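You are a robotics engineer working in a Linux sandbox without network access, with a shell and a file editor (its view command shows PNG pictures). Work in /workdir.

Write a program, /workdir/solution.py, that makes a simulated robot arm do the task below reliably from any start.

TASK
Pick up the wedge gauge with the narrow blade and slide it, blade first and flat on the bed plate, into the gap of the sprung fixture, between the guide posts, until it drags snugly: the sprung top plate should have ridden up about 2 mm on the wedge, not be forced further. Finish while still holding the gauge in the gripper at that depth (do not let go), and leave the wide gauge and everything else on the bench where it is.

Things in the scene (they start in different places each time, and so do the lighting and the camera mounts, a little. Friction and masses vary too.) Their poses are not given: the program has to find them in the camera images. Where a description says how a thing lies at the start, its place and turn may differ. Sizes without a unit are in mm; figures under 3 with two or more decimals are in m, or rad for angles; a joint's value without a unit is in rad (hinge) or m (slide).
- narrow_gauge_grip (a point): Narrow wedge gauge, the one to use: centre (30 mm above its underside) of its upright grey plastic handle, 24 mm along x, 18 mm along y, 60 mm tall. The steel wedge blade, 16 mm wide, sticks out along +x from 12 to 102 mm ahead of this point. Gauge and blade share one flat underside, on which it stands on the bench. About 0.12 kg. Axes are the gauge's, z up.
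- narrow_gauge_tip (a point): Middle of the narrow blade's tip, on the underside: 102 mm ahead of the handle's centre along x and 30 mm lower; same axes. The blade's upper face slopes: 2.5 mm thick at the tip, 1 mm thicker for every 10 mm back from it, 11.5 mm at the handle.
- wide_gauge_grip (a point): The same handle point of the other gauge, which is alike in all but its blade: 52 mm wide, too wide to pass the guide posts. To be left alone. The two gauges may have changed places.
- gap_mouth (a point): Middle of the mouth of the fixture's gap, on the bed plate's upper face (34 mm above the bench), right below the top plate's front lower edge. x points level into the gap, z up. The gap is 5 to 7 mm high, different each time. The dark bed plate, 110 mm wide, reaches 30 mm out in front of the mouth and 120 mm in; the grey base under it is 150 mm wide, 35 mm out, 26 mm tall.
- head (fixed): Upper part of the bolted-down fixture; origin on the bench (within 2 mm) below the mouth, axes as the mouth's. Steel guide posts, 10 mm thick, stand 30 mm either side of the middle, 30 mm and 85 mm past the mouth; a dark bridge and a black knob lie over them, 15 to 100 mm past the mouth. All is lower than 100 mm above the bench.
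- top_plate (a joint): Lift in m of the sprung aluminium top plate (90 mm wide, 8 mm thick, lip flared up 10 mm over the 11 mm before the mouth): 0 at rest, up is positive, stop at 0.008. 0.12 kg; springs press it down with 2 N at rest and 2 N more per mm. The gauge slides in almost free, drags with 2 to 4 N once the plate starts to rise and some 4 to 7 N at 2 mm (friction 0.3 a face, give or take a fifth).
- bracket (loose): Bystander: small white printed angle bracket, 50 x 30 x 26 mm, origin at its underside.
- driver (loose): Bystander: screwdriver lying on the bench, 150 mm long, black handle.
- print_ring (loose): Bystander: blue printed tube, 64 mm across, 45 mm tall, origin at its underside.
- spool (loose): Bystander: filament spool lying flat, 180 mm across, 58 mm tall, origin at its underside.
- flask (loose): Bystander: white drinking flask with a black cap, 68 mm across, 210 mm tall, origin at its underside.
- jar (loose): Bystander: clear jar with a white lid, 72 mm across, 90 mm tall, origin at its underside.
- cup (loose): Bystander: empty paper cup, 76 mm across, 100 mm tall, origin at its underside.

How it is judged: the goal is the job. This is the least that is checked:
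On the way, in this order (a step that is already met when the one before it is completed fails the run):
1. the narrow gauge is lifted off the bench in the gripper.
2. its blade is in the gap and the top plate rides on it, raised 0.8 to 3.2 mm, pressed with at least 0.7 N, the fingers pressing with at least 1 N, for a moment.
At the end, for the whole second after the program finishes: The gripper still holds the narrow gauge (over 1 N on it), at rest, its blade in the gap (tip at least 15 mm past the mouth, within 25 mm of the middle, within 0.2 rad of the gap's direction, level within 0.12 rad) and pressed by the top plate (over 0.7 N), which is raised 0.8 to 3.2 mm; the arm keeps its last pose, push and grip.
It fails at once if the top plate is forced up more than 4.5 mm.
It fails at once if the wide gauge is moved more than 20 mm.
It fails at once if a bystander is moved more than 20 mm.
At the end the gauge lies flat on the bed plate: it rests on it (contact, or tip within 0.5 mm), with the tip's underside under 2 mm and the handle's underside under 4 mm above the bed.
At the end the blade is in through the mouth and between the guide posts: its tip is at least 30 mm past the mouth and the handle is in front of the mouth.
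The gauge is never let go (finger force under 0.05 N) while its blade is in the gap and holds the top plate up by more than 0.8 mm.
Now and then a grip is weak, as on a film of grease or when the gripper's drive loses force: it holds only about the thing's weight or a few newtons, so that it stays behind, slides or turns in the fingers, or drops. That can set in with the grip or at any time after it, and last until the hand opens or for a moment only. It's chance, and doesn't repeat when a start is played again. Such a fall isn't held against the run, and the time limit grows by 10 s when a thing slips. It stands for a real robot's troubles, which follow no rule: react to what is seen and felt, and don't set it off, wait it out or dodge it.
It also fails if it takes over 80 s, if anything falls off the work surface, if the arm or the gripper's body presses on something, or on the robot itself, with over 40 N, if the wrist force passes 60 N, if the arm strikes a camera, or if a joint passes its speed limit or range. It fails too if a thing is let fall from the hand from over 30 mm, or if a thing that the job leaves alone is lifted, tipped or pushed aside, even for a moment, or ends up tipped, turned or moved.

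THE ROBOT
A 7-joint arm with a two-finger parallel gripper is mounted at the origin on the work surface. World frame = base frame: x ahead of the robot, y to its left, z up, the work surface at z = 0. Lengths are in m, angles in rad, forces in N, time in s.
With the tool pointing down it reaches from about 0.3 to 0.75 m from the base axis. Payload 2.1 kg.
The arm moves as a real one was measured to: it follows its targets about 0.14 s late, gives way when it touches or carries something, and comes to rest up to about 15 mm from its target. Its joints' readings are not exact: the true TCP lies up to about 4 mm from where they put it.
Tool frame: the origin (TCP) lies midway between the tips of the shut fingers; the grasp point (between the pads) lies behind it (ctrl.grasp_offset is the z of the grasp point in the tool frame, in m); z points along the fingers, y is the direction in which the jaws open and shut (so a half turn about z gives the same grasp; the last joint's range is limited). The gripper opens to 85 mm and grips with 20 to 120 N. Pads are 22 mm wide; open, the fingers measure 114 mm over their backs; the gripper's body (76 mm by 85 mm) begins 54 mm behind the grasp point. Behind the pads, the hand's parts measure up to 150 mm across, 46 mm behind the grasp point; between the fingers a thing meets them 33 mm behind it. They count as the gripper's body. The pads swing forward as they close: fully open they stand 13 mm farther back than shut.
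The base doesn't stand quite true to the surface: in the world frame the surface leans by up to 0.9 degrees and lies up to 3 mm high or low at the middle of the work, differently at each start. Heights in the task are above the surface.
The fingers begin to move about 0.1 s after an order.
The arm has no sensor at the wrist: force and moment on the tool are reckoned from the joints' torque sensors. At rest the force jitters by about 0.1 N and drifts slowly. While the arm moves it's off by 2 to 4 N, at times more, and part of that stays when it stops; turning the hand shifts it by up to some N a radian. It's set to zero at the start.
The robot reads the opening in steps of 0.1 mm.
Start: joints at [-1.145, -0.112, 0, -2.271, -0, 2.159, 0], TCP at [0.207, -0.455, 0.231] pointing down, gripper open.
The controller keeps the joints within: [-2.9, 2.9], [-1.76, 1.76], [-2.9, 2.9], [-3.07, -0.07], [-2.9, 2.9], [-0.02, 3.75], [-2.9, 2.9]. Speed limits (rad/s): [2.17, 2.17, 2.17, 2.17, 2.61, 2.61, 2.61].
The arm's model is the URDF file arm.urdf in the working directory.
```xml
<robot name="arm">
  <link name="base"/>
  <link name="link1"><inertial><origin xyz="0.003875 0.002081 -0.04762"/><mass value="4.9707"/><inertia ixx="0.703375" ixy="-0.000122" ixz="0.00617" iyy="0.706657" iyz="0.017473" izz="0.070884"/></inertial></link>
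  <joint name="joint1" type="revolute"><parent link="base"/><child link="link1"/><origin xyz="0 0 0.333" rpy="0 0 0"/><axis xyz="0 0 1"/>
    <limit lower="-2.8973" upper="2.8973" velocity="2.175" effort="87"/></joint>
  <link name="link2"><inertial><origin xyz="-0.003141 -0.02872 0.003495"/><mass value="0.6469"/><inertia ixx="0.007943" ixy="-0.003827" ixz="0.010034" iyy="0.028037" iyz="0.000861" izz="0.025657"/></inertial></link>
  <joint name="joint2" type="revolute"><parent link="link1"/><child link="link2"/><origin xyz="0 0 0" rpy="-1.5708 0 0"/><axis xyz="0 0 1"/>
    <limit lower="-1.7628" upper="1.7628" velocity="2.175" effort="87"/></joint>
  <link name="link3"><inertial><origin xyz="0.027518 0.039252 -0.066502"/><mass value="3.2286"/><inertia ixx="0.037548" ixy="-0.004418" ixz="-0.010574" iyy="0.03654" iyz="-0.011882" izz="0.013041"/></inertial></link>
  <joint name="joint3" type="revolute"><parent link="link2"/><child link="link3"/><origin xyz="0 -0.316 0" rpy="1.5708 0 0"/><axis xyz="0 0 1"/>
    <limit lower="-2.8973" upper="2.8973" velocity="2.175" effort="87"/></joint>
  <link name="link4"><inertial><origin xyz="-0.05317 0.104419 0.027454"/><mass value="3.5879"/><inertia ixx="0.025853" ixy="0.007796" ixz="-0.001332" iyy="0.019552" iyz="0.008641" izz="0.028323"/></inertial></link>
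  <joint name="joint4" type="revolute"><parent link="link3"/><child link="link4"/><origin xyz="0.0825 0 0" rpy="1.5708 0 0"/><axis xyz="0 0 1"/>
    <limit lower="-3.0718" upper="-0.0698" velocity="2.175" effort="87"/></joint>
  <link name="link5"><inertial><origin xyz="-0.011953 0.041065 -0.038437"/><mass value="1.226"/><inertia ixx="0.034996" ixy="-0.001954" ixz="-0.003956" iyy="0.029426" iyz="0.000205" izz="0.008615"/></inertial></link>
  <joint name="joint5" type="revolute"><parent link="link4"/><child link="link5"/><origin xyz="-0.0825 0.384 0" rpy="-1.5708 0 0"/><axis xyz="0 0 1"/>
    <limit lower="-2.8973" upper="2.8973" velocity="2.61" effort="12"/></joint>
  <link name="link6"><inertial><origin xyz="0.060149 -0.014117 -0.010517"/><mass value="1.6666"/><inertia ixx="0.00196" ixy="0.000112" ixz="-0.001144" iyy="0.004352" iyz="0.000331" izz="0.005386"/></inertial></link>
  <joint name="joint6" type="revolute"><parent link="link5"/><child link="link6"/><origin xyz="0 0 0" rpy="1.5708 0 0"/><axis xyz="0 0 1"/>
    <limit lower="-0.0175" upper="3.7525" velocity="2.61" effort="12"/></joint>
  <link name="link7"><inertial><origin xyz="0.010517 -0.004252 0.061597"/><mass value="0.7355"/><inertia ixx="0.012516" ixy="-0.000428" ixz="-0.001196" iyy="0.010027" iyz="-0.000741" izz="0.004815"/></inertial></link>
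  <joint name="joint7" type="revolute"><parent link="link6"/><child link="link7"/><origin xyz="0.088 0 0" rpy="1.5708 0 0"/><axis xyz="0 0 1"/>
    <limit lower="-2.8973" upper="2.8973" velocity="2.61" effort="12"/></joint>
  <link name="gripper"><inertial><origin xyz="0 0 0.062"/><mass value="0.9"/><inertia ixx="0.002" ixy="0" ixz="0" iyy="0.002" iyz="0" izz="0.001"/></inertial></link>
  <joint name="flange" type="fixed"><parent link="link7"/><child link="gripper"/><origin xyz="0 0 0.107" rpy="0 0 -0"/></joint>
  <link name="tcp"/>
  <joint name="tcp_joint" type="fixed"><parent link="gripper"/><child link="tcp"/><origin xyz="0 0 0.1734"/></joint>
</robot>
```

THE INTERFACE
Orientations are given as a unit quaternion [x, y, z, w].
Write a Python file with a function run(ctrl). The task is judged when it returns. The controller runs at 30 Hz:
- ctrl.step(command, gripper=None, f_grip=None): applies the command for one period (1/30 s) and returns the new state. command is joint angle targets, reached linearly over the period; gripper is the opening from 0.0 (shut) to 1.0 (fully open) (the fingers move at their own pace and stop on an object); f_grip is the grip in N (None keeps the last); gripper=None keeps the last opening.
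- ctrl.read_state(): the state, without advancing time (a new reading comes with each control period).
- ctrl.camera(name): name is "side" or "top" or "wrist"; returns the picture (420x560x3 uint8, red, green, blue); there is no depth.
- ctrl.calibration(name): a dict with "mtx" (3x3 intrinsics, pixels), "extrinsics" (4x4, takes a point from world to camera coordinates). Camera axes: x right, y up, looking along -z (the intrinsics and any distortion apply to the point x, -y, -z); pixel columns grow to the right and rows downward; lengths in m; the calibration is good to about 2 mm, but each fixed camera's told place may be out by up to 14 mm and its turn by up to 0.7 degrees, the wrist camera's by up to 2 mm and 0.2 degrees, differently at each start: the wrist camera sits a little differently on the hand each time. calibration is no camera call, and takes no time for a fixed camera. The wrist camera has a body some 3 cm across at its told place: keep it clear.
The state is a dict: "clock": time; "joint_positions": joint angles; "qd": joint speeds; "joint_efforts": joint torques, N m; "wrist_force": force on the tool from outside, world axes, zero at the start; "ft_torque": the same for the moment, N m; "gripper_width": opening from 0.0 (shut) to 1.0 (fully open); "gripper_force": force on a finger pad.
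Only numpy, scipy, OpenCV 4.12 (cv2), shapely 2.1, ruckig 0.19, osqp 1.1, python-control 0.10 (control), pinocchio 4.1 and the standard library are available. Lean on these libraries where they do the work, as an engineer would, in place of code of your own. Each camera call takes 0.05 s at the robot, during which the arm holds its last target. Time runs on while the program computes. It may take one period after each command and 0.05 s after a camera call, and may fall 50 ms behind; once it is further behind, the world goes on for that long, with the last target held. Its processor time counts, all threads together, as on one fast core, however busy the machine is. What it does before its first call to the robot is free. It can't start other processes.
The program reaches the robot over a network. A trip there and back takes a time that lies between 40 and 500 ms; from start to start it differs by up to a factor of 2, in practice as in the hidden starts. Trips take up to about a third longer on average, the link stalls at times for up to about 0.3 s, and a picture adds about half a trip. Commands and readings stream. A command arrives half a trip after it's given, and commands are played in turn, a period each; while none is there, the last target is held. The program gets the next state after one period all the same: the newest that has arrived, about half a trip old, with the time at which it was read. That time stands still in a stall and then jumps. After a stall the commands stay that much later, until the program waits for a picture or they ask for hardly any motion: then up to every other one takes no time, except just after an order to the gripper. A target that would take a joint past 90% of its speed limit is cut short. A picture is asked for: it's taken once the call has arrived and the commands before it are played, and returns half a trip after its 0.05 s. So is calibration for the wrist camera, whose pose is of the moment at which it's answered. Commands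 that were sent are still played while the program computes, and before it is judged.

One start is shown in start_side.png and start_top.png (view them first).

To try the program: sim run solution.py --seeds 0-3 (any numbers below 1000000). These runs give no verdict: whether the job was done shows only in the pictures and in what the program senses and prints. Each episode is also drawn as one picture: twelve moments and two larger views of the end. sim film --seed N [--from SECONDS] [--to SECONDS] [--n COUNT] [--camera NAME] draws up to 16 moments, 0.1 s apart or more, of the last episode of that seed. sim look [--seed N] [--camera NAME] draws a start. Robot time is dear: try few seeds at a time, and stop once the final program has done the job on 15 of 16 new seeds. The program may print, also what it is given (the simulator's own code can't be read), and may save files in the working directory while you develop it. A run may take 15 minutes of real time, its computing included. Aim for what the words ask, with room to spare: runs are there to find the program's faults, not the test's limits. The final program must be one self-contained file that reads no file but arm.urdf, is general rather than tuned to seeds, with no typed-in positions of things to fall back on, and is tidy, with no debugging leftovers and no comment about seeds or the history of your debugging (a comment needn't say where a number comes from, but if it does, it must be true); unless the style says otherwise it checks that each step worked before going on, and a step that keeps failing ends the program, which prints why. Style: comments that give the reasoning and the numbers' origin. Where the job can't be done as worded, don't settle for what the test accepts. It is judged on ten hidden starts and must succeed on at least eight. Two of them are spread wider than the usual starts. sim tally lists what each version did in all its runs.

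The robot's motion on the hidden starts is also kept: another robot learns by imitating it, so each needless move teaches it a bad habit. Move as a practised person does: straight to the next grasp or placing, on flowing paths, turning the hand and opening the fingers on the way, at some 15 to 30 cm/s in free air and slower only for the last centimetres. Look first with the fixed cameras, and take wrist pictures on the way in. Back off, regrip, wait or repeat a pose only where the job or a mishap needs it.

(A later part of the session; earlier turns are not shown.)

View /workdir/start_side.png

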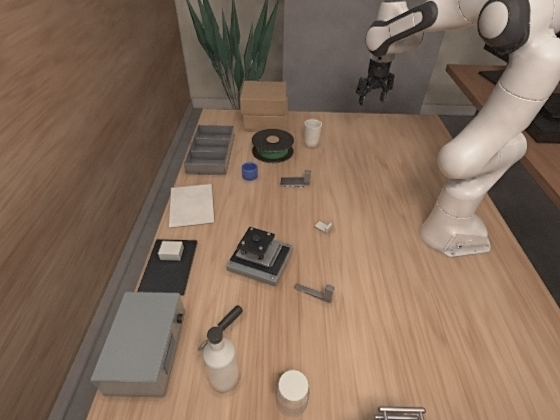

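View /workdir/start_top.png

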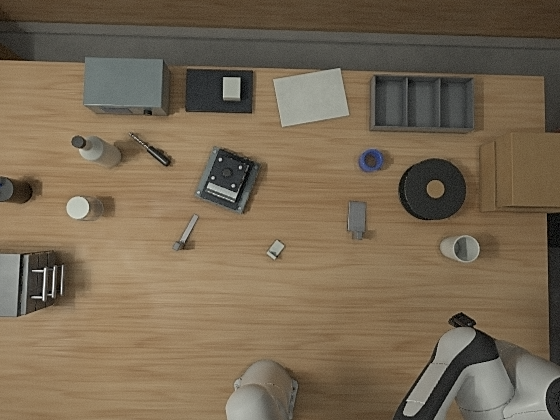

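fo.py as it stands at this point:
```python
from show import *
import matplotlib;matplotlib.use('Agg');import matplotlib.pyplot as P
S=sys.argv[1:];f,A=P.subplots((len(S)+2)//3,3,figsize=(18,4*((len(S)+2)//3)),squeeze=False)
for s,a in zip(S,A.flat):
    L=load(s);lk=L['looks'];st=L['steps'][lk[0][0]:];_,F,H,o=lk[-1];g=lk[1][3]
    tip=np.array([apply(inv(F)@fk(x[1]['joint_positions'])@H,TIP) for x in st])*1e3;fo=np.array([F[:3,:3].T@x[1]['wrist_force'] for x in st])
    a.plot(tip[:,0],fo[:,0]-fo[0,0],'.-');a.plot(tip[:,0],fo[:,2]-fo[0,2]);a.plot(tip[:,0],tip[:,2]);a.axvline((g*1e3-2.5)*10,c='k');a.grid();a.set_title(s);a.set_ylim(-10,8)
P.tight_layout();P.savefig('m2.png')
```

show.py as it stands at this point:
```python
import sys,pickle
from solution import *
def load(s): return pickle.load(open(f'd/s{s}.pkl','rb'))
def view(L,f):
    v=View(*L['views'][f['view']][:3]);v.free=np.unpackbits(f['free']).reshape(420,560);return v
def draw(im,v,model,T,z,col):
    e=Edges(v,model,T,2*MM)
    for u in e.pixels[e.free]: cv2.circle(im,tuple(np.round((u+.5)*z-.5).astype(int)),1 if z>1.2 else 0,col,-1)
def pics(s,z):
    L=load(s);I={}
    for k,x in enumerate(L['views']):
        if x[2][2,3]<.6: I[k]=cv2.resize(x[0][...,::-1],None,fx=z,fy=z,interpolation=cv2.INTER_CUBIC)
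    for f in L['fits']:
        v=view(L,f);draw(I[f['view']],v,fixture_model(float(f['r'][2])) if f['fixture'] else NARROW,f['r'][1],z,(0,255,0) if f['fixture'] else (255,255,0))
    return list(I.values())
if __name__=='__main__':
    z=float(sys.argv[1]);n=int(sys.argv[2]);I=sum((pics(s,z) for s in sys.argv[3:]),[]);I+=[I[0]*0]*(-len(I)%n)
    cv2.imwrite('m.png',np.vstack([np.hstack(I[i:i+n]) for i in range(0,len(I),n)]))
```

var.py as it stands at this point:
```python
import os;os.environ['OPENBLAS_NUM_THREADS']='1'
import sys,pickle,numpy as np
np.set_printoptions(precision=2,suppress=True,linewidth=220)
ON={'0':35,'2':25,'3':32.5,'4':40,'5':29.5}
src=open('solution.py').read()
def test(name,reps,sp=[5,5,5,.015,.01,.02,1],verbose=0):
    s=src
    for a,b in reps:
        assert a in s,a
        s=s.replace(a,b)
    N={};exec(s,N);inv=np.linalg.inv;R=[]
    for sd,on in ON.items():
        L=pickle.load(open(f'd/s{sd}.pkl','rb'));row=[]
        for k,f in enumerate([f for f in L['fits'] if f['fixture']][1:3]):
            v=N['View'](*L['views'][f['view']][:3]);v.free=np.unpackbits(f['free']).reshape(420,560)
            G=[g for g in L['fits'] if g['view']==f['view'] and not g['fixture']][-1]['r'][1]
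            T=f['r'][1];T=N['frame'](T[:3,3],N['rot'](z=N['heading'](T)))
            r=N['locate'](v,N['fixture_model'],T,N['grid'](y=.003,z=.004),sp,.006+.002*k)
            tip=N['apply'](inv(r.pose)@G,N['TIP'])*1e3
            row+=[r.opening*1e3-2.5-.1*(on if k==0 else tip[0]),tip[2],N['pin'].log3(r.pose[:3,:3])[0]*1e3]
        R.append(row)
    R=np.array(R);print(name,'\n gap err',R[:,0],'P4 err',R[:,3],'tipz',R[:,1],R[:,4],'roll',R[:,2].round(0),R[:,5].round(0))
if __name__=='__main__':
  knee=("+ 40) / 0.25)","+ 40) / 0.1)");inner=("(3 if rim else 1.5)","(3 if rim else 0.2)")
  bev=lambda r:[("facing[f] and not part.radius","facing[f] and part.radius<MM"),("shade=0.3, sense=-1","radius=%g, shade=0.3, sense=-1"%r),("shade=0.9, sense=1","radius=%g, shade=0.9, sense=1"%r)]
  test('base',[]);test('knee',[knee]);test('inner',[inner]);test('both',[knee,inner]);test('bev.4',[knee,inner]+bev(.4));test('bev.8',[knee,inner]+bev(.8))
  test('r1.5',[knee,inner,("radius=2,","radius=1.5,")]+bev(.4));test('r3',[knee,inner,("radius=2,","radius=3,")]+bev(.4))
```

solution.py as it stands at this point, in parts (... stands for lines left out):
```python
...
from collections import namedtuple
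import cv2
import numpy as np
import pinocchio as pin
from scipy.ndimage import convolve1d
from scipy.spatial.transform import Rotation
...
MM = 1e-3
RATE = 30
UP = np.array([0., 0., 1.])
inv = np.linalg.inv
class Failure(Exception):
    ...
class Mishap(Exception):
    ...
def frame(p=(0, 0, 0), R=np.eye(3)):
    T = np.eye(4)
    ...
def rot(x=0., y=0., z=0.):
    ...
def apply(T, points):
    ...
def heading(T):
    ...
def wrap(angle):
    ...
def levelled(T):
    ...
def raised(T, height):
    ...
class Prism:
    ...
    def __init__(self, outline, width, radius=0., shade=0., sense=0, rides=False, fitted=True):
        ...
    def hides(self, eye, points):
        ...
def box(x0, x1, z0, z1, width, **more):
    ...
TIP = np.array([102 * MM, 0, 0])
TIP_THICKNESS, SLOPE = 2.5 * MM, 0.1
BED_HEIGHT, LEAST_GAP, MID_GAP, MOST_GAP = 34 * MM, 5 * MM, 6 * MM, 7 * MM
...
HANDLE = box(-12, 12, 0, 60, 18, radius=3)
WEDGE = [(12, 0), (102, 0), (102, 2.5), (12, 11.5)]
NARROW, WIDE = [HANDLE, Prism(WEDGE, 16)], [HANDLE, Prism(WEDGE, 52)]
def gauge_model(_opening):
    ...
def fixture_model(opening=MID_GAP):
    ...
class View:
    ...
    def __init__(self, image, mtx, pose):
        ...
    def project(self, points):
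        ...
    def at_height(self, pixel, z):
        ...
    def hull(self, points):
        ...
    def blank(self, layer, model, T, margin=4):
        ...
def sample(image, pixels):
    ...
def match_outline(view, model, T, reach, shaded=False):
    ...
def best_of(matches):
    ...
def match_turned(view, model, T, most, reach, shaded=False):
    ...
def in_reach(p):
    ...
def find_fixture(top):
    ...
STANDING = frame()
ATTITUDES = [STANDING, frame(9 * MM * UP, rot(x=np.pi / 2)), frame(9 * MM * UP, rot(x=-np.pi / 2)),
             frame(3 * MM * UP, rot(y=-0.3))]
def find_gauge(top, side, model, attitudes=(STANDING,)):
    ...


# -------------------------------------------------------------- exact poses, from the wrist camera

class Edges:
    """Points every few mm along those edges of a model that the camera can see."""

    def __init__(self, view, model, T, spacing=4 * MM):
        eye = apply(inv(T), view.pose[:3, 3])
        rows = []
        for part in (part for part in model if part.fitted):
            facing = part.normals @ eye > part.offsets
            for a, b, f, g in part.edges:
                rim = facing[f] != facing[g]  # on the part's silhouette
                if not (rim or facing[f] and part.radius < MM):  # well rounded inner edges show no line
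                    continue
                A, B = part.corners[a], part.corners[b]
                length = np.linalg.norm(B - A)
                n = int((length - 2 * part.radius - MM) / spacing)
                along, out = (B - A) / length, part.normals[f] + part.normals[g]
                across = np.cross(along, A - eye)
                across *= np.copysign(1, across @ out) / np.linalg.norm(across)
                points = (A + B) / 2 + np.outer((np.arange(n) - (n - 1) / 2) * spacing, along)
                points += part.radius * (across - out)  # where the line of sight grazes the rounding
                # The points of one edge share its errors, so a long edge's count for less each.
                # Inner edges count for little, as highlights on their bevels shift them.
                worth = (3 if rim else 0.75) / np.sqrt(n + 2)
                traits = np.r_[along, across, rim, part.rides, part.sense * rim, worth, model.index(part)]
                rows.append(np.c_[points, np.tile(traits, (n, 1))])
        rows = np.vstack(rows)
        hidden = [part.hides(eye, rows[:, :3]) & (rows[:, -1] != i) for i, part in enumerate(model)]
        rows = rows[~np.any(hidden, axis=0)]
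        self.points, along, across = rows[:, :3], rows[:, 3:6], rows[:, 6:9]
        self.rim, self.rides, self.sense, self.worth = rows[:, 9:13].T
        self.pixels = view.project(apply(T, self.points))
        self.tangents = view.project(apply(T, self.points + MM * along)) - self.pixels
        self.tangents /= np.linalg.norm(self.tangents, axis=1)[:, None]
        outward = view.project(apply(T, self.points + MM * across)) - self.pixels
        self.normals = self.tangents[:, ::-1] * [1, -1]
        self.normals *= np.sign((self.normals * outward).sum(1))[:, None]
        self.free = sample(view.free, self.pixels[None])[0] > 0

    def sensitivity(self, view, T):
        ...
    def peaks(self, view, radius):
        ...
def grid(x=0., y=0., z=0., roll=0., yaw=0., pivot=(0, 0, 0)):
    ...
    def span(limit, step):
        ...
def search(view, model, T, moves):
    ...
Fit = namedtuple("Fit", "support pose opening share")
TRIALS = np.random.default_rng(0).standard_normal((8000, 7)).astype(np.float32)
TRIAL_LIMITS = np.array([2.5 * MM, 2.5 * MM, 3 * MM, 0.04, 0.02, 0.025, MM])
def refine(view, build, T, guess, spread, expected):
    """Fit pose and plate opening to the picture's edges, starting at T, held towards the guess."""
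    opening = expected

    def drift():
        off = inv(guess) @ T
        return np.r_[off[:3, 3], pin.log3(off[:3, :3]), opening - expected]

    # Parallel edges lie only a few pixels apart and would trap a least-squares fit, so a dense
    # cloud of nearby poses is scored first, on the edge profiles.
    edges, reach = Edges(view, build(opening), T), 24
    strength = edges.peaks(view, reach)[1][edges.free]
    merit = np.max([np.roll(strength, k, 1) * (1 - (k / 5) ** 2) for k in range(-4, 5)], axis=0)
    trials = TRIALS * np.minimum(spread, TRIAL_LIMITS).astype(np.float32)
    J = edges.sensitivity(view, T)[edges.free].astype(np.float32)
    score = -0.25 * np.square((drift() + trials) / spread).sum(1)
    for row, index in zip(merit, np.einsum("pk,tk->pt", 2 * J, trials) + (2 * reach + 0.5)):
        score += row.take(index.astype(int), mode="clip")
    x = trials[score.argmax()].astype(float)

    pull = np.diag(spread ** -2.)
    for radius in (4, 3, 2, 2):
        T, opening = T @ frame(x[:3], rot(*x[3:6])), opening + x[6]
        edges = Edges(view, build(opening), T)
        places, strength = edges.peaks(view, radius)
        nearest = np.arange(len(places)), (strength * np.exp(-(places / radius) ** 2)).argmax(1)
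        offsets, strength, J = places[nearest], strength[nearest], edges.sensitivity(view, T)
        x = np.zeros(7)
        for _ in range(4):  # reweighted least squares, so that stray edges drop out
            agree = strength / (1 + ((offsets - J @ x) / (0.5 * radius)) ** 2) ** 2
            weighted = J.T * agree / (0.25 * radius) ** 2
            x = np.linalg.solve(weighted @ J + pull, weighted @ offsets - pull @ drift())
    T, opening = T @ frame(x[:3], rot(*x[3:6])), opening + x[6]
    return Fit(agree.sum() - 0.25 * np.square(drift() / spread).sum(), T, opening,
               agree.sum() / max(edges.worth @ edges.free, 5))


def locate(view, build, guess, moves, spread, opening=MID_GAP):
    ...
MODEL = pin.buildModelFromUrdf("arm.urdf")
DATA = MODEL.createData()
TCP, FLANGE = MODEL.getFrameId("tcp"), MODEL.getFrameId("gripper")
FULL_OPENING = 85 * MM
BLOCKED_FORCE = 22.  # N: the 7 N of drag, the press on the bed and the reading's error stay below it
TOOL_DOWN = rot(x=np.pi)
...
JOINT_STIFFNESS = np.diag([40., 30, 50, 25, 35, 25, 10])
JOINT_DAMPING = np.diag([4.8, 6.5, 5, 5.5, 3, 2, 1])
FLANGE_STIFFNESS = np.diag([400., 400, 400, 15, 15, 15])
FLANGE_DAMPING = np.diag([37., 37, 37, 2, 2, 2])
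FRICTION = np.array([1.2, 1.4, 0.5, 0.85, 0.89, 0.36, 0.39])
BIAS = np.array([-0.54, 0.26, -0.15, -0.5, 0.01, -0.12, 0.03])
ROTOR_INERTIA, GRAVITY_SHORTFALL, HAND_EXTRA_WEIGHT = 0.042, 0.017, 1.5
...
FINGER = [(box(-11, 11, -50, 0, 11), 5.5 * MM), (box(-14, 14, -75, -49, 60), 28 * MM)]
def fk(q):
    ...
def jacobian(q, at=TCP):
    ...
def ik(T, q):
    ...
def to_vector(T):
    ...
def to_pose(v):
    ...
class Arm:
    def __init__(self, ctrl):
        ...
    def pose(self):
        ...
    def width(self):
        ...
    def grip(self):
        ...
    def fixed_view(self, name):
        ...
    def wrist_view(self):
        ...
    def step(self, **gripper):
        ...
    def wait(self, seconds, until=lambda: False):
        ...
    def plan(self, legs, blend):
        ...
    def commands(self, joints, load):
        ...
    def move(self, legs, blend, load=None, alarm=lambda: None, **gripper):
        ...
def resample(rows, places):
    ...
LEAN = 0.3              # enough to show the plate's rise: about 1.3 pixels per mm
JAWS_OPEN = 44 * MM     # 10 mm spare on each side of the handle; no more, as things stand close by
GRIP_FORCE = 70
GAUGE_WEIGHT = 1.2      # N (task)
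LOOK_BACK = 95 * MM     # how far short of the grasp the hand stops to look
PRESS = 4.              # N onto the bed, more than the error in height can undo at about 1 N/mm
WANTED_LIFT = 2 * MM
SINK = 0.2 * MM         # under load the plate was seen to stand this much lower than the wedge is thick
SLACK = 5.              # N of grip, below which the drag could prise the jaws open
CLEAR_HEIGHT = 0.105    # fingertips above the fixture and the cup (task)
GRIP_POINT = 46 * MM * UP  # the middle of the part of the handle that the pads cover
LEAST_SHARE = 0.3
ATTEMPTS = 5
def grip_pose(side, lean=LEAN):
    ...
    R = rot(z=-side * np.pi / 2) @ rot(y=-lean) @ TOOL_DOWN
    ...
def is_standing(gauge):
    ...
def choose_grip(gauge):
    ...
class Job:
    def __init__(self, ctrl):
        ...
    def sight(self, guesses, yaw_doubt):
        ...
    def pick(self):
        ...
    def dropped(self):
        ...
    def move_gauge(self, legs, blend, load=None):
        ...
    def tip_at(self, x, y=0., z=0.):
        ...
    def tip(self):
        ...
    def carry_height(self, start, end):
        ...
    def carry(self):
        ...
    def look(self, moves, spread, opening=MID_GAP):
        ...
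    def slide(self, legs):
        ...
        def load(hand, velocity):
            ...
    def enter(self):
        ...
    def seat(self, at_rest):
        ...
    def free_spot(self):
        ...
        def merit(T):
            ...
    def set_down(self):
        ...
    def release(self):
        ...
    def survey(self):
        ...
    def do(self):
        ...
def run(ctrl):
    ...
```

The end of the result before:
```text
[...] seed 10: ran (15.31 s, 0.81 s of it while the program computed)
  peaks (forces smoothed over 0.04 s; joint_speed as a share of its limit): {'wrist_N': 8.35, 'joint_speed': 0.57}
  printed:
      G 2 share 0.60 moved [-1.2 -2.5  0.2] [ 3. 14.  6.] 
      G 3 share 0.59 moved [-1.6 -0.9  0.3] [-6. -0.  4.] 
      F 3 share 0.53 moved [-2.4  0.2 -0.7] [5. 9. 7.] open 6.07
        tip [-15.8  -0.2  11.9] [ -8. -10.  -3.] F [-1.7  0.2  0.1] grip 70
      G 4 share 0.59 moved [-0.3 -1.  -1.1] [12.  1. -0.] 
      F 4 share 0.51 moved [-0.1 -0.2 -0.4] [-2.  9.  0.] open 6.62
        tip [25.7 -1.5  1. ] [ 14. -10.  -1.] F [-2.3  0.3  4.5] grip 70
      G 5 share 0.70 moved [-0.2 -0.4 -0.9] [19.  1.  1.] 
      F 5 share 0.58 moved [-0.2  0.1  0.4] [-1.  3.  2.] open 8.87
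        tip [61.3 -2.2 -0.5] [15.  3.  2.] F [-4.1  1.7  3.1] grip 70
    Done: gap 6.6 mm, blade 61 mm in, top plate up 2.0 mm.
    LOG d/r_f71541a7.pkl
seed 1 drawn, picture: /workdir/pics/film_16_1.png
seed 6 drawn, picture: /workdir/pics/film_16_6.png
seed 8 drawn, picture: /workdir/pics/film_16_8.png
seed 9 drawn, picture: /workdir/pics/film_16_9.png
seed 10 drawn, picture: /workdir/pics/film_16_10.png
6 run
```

```bash
cd /workdir; python3 fo.py 1 6 8 9 10; cat > zg.py <<'E'
from show import *
I=[]
for s in sys.argv[1:]:
    for im in pics(s,2)[1:4]: I.append(im[360:780,330:990])
cv2.imwrite('m.png',np.vstack([np.hstack(I[i:i+3]) for i in range(0,len(I),3)]))
E
python3 zg.py 9 8 6 10; python3 - <<'E'
from show import *
for s in (6,9):
    L=load(s);print([round(x[1]['gripper_force']) for x in L['steps']][90::3]);print([round(x[1]['gripper_width']*85,1) for x in L['steps']][90::3])
E
```

View /workdir/m.png

View /workdir/m2.png

```text
[0, 0, 0, 0, 0, 0, 0, 68, 69, 69, 25, 25, 25, 25, 25, 25, 25, 25, 25, 25, 25, 25, 25, 25, 25, 25, 25, 25, 25, 25, 25, 25, 25, 25, 25, 25, 25, 25, 25, 25, 25, 25, 25, 25, 25, 25, 25, 25, 25, 25, 25, 25, 25, 25, 25, 25, 25, 25, 25, 25, 25, 25]
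[44.0, 44.0, 44.0, 44.0, 44.0, 44.0, 30.8, 22.8, 22.8, 22.8, 23.5, 23.5, 23.5, 23.5, 23.5, 23.5, 23.5, 23.5, 23.5, 23.5, 23.5, 23.5, 23.5, 23.5, 23.5, 23.5, 23.5, 23.5, 23.5, 23.5, 23.5, 23.5, 23.5, 23.5, 23.5, 23.5, 23.5, 23.5, 23.5, 23.5, 23.5, 23.5, 23.6, 23.6, 23.6, 23.6, 23.6, 23.6, 23.6, 23.6, 23.6, 23.6, 23.6, 23.6, 23.6, 23.6, 23.6, 23.6, 23.6, 23.6, 23.6, 23.6]
[0, 0, 0, 0, 0, 0, 68, 68, 68, 68, 68, 68, 68, 68, 68, 68, 68, 69, 68, 68, 68, 68, 68, 68, 68, 68, 68, 68, 68, 68, 36, 65, 73, 73, 73, 73, 74, 73, 74, 74, 74, 74, 74, 74, 74, 74, 74, 73, 73, 73, 73, 73, 73, 74, 74, 74, 73, 74, 74, 74, 74, 74, 74, 74]
[44.0, 44.0, 44.0, 44.0, 42.6, 29.6, 22.9, 22.9, 22.9, 22.9, 22.9, 22.9, 22.9, 22.9, 22.9, 22.9, 22.9, 22.9, 22.9, 22.9, 22.9, 22.9, 22.9, 22.9, 22.9, 22.9, 22.9, 22.9, 22.9, 22.9, 23.4, 22.7, 22.7, 22.7, 22.7, 22.7, 22.7, 22.7, 22.7, 22.7, 22.7, 22.7, 22.7, 22.7, 22.7, 22.7, 22.7, 22.7, 22.7, 22.7, 22.7, 22.7, 22.7, 22.7, 22.7, 22.7, 22.7, 22.7, 22.7, 22.7, 22.7, 22.7, 22.7, 22.7]
```

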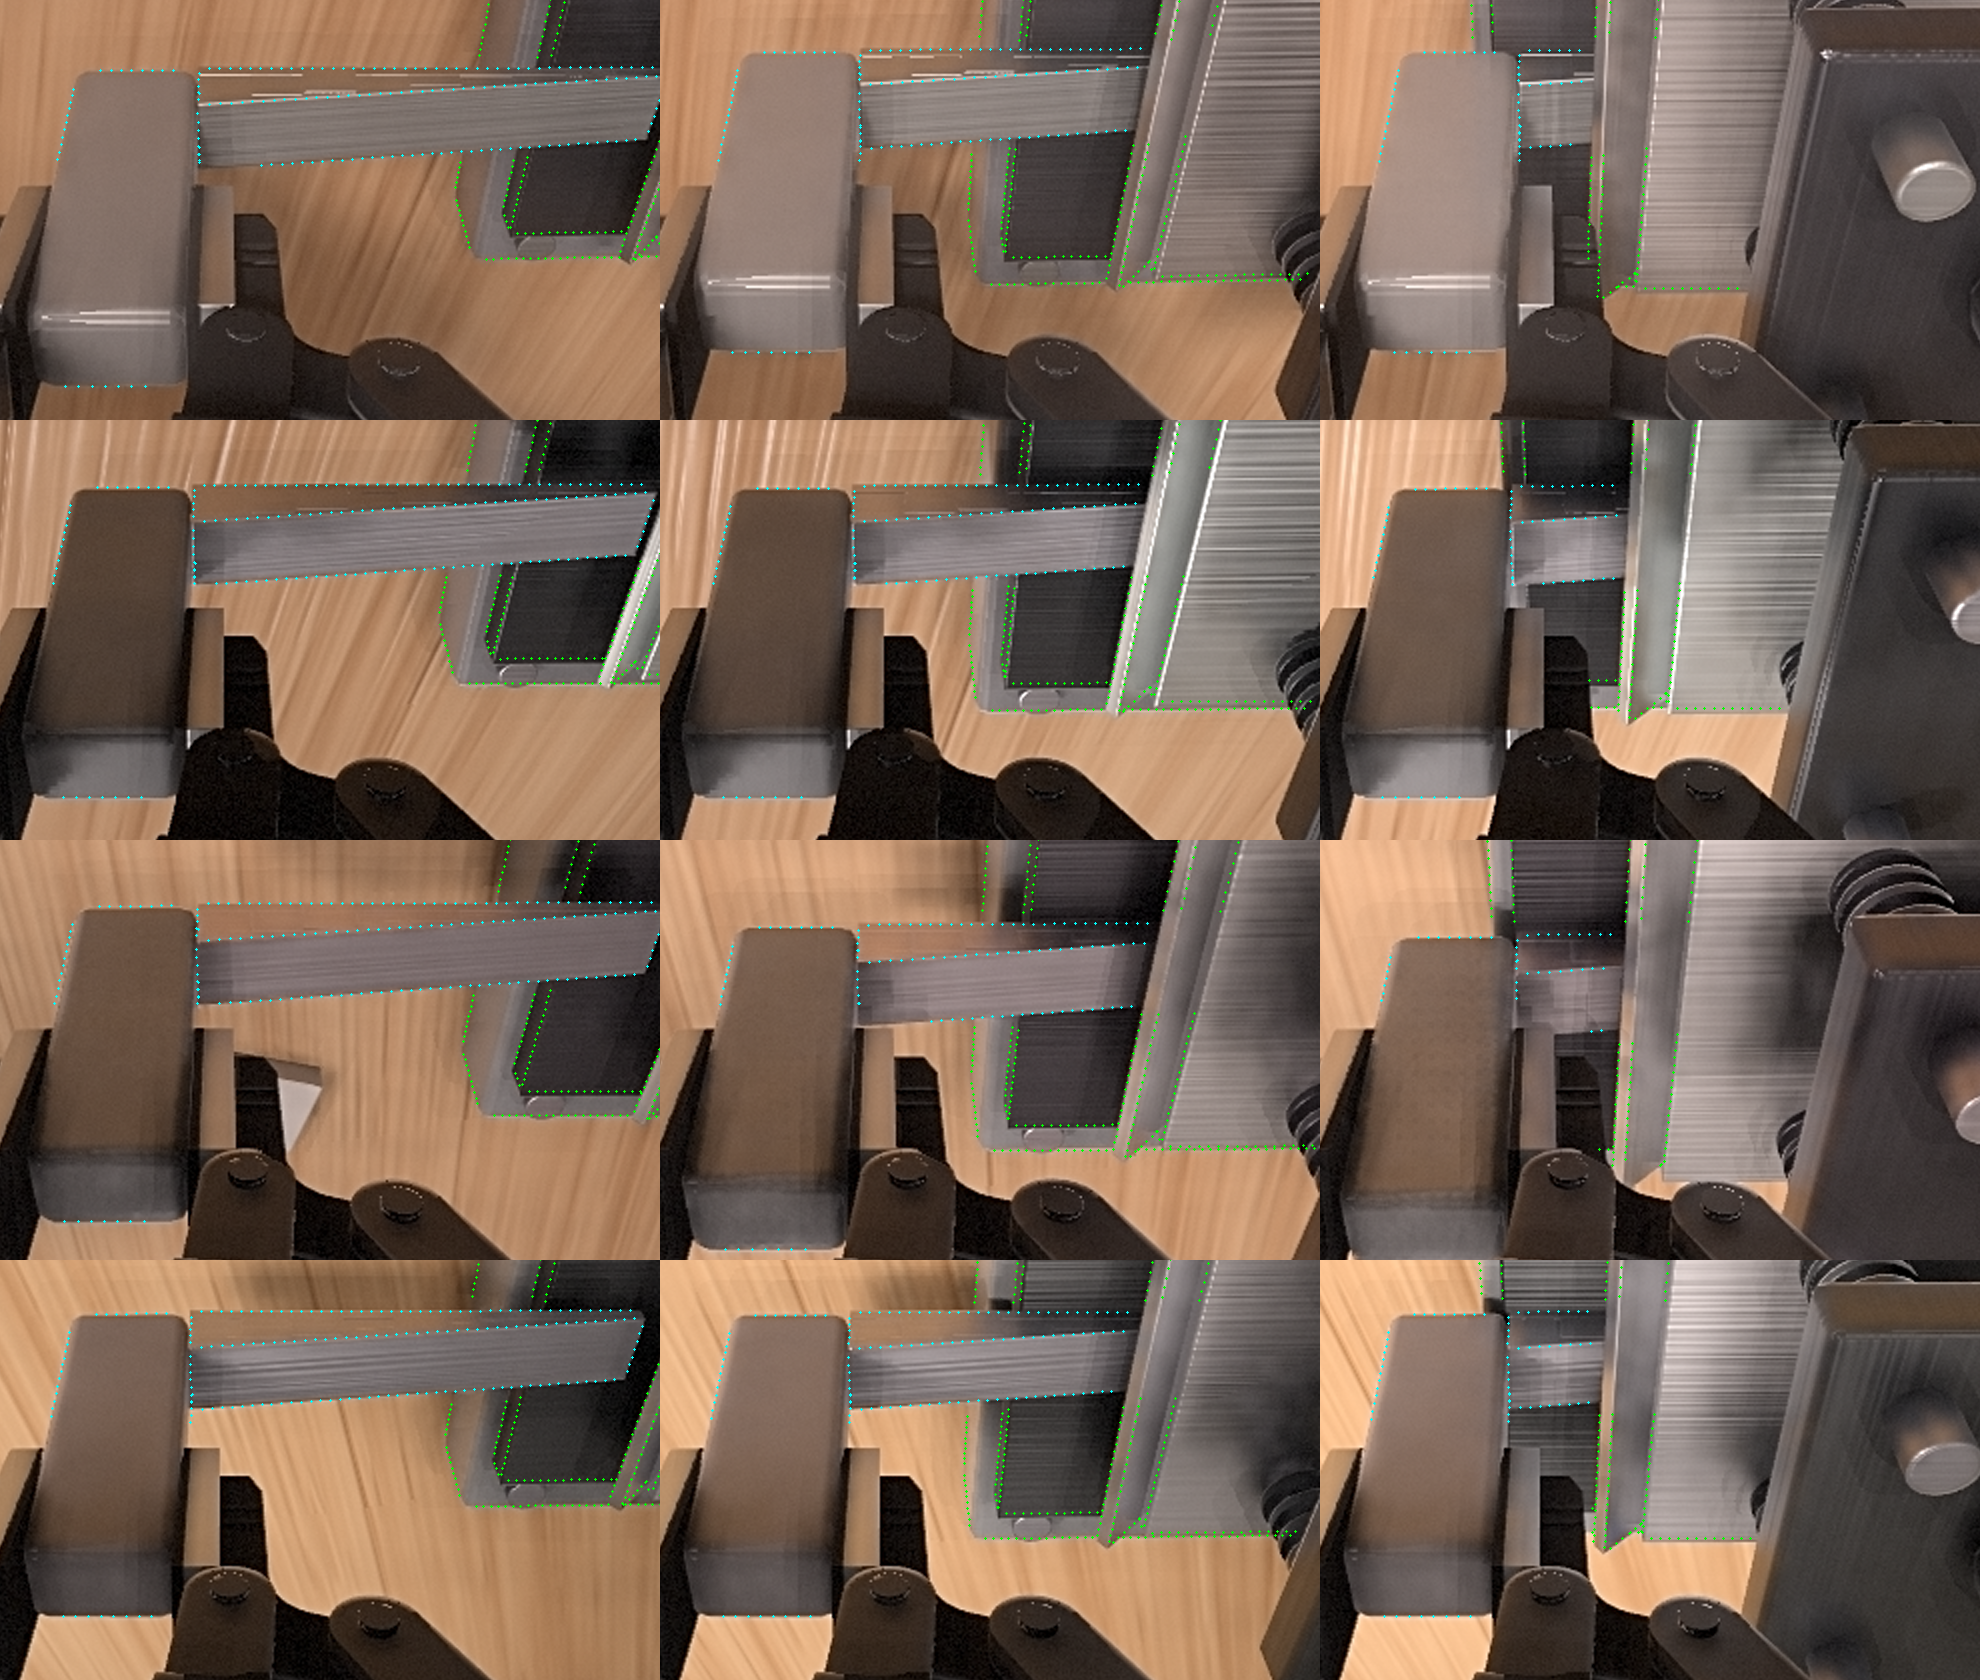

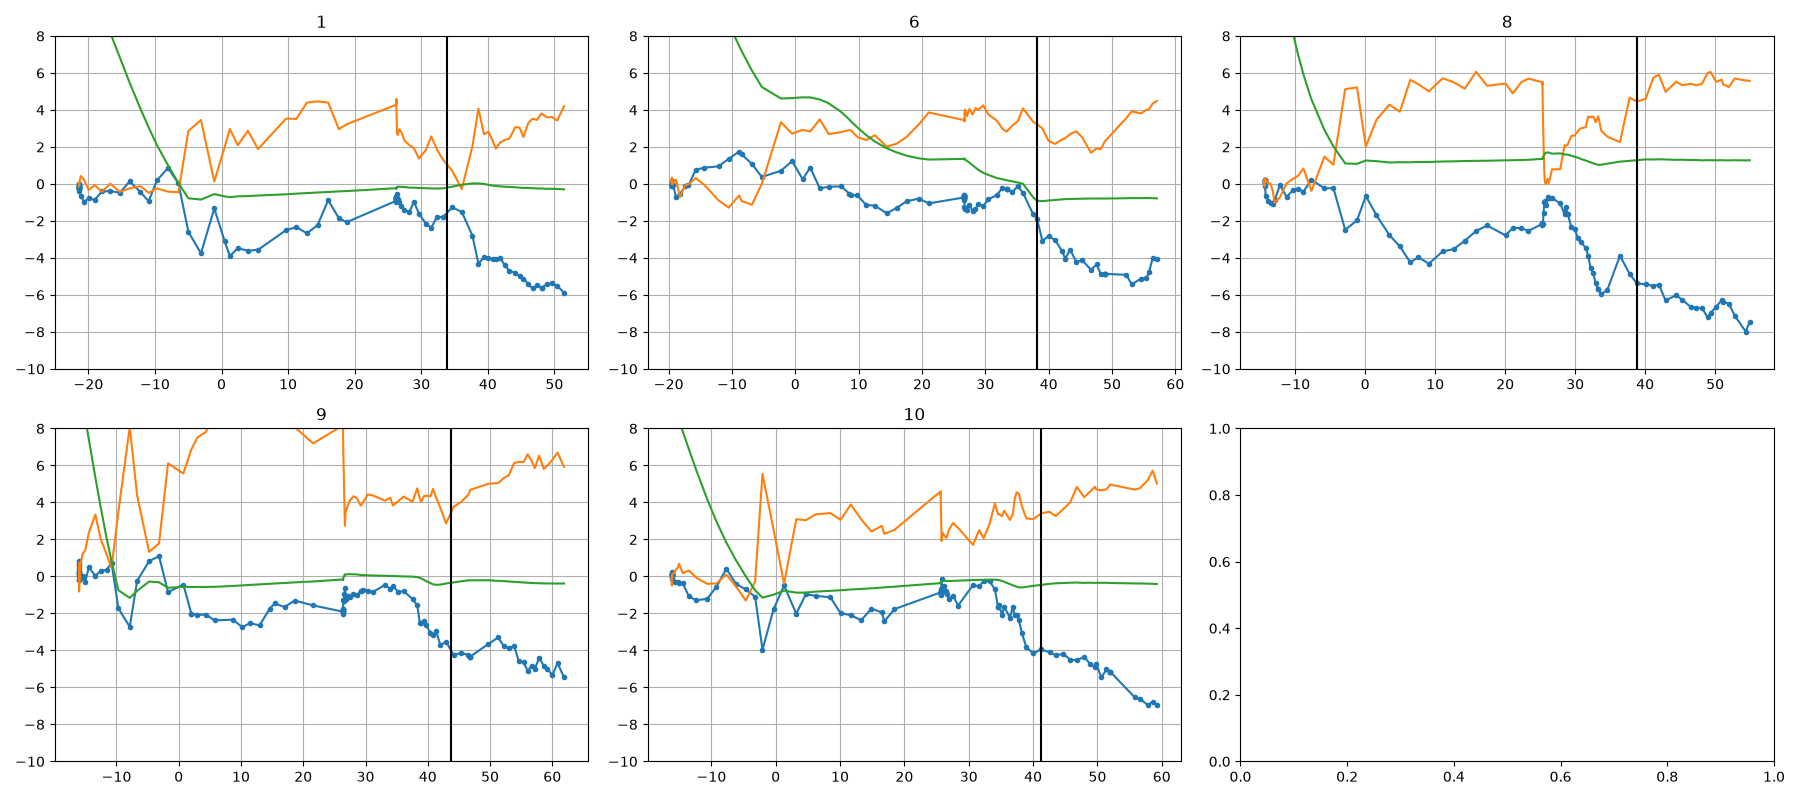

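```bash
cd /workdir; sed -i "s/^ON=.*/ON={'0':35,'2':25,'3':32.5,'4':39,'5':29.5,'1':36.5,'6':37,'8':34,'9':42,'10':38}/; s/N\['grid'\](y=.003,z=.004)/N['grid'](.003,.006,.004)/" var.py; sed -i "s/'gap err'/XX/; s/print(name,.*/print(name,'\\\\n gap',R[:,0],'sd %.2f'%R[:,0].std(),'\\\\n P4 ',R[:,3],'sd %.2f'%R[:,3].std(),'\\\\n tipz',R[:,1],R[:,4],'\\\\n roll',R[:,2].round(0),R[:,5].round(0))/" var.py; cat > v2.py <<'E'
from var import *
test('base',[])
test('trials',[("(8000, 7)","(60000, 7)")])
test('rad',[("(4, 3, 2, 2)","(5,4,4,3,3,2,2)")])
test('rad2',[("(4, 3, 2, 2)","(5,4,3,3,3)")])
test('spacing',[("spacing=4 * MM","spacing=2.5 * MM")])
test('worth',[("/ np.sqrt(n + 2)","*3/ (n + 4)")])
test('tight',[],[5,5,5,.007,.007,.02,1])
E
python3 v2.py; python3 res.py 1 6 8 9 10 >/dev/null
```

View /workdir/m.png

```text
base 
 gap [-0.02  0.06 -0.09 -0.54 -0.19 -0.3   0.11  0.49 -0.48  0.31] sd 0.31 
 P4  [-0.31 -0.07 -0.29 -0.18 -0.78  0.23  0.03  0.41  0.04  0.08] sd 0.32 
 tipz [-0.08 -0.53  1.02 -0.41  0.86 -1.12  0.08  2.45 -0.43  1.02] [ 0.37 -0.33  0.11 -0.21 -0.18  0.11 -1.18  2.04  0.57 -2.73] 
 roll [ 6. 16.  4. -2. 10. 11. -3. -7.  2. -1.] [  8.  14.   0.  -2.  16.  -2. -11.   4.   6. -14.]
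trials 
 gap [-0.    0.06 -0.09 -0.54 -0.17 -0.3   0.12  0.5   0.21  0.32] sd 0.29 
 P4  [-0.32 -0.07 -0.32 -0.18 -0.78  0.22  0.03  0.39  0.04  0.08] sd 0.31 
 tipz [-0.05 -0.51  1.   -0.41  0.82 -1.12  0.09  2.46  1.22  1.04] [ 0.4  -0.33  0.2  -0.16 -0.13  0.11 -1.16  2.    0.64 -2.74] 
 roll [ 6. 16.  4. -2. 10. 11. -3. -7. -3. -1.] [  8.  14.   1.  -3.  16.  -2. -11.   4.   6. -14.]
rad 
 gap [-0.04  0.06 -0.09 -0.56 -0.11 -0.25  0.12  0.52  0.21  0.32] sd 0.29 
 P4  [-0.31 -0.07 -0.3  -0.09 -0.75  0.22  0.03  0.97  0.03  0.17] sd 0.42 
 tipz [-0.12 -0.52  1.02 -0.42  1.01 -1.03  0.09  2.47  1.22  1.02] [ 0.36 -0.34  0.11  0.21 -0.18  0.11 -1.21  1.41  0.52 -0.31] 
 roll [ 7. 16.  4. -2. 11. 10. -3. -7. -3. -1.] [  8.  14.   0.  -3.  16.  -2. -11. -12.   6.  -1.]
rad2 
 gap [-0.06 -0.01 -0.07 -0.61 -0.2  -0.34  0.01  0.23 -0.43  0.2 ] sd 0.26 
 P4  [-0.41 -0.09 -0.38 -0.22 -0.7   0.1  -0.   -0.06 -0.1  -0.01] sd 0.23 
 tipz [-0.2  -0.52  1.09 -0.45  0.76 -1.31 -0.08  1.63 -0.29  0.79] [ 0.15 -0.37  0.32 -0.4  -0.21 -0.06 -1.22 -1.28  0.04 -3.06] 
 roll [ 6. 16.  5. -3. 10. 13. -2. -2.  6. -0.] [  8.  14.   2.  -2.  15.  -1. -10. -11.   5. -13.]
spacing 
 gap [-0.01  0.08 -0.11 -0.58 -0.11 -0.66  0.19  0.49  0.27  0.33] sd 0.35 
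 P4  [-0.33  0.01 -0.32 -0.22 -0.75  0.24  0.05  0.46  0.08  0.11] sd 0.33 
 tipz [-0.1  -0.49  0.95 -0.36  0.96 -2.2   0.12  2.5   1.47  1.04] [ 0.44 -0.29  0.22 -0.69 -0.14  0.18 -1.18  2.4   0.64 -2.7 ] 
 roll [ 6. 16.  4. -1. 10. 20. -4. -7. -3. -1.] [  8.  14.   1.   1.  16.  -2. -11.   4.   6. -15.]
worth 
 gap [-0.02  0.05 -0.08 -0.57 -0.07 -0.2   0.12  0.55 -0.54  0.29] sd 0.32 
 P4  [-0.3  -0.01 -0.24 -0.19 -0.67  0.22 -0.03  0.33 -0.07  0.12] sd 0.27 
 tipz [-0.1  -0.51  1.06 -0.43  1.04 -0.89  0.06  2.48 -0.62  0.96] [ 0.26 -0.22  1.07 -0.22 -0.14 -0.11 -1.47  1.75  0.21 -0.77] 
 roll [ 6. 16.  4. -2. 11. 10. -3. -7.  2. -0.] [  7.  15.   5.  -1.  16.  -1. -12.   4.   5.  -2.]
tight 
 gap [ 0.02  0.04 -0.07 -0.55 -0.2  -0.05  0.12  0.32 -0.57  0.32] sd 0.29 
 P4  [-0.27 -0.18 -0.33 -0.15 -0.9   0.24  0.01  0.46  0.06  0.17] sd 0.35 
 tipz [-0.03  0.79  1.02 -0.4   0.77 -0.53  0.05  2.05 -0.74  1.  ] [ 0.35 -0.46  0.18  0.1  -0.3  -0.01 -1.03  2.14  0.44 -0.69] 
 roll [ 6.  8.  4. -2.  9.  6. -3. -4.  3. -1.] [ 7. 13.  1. -3. 14. -2. -9.  3.  5. -2.]
```

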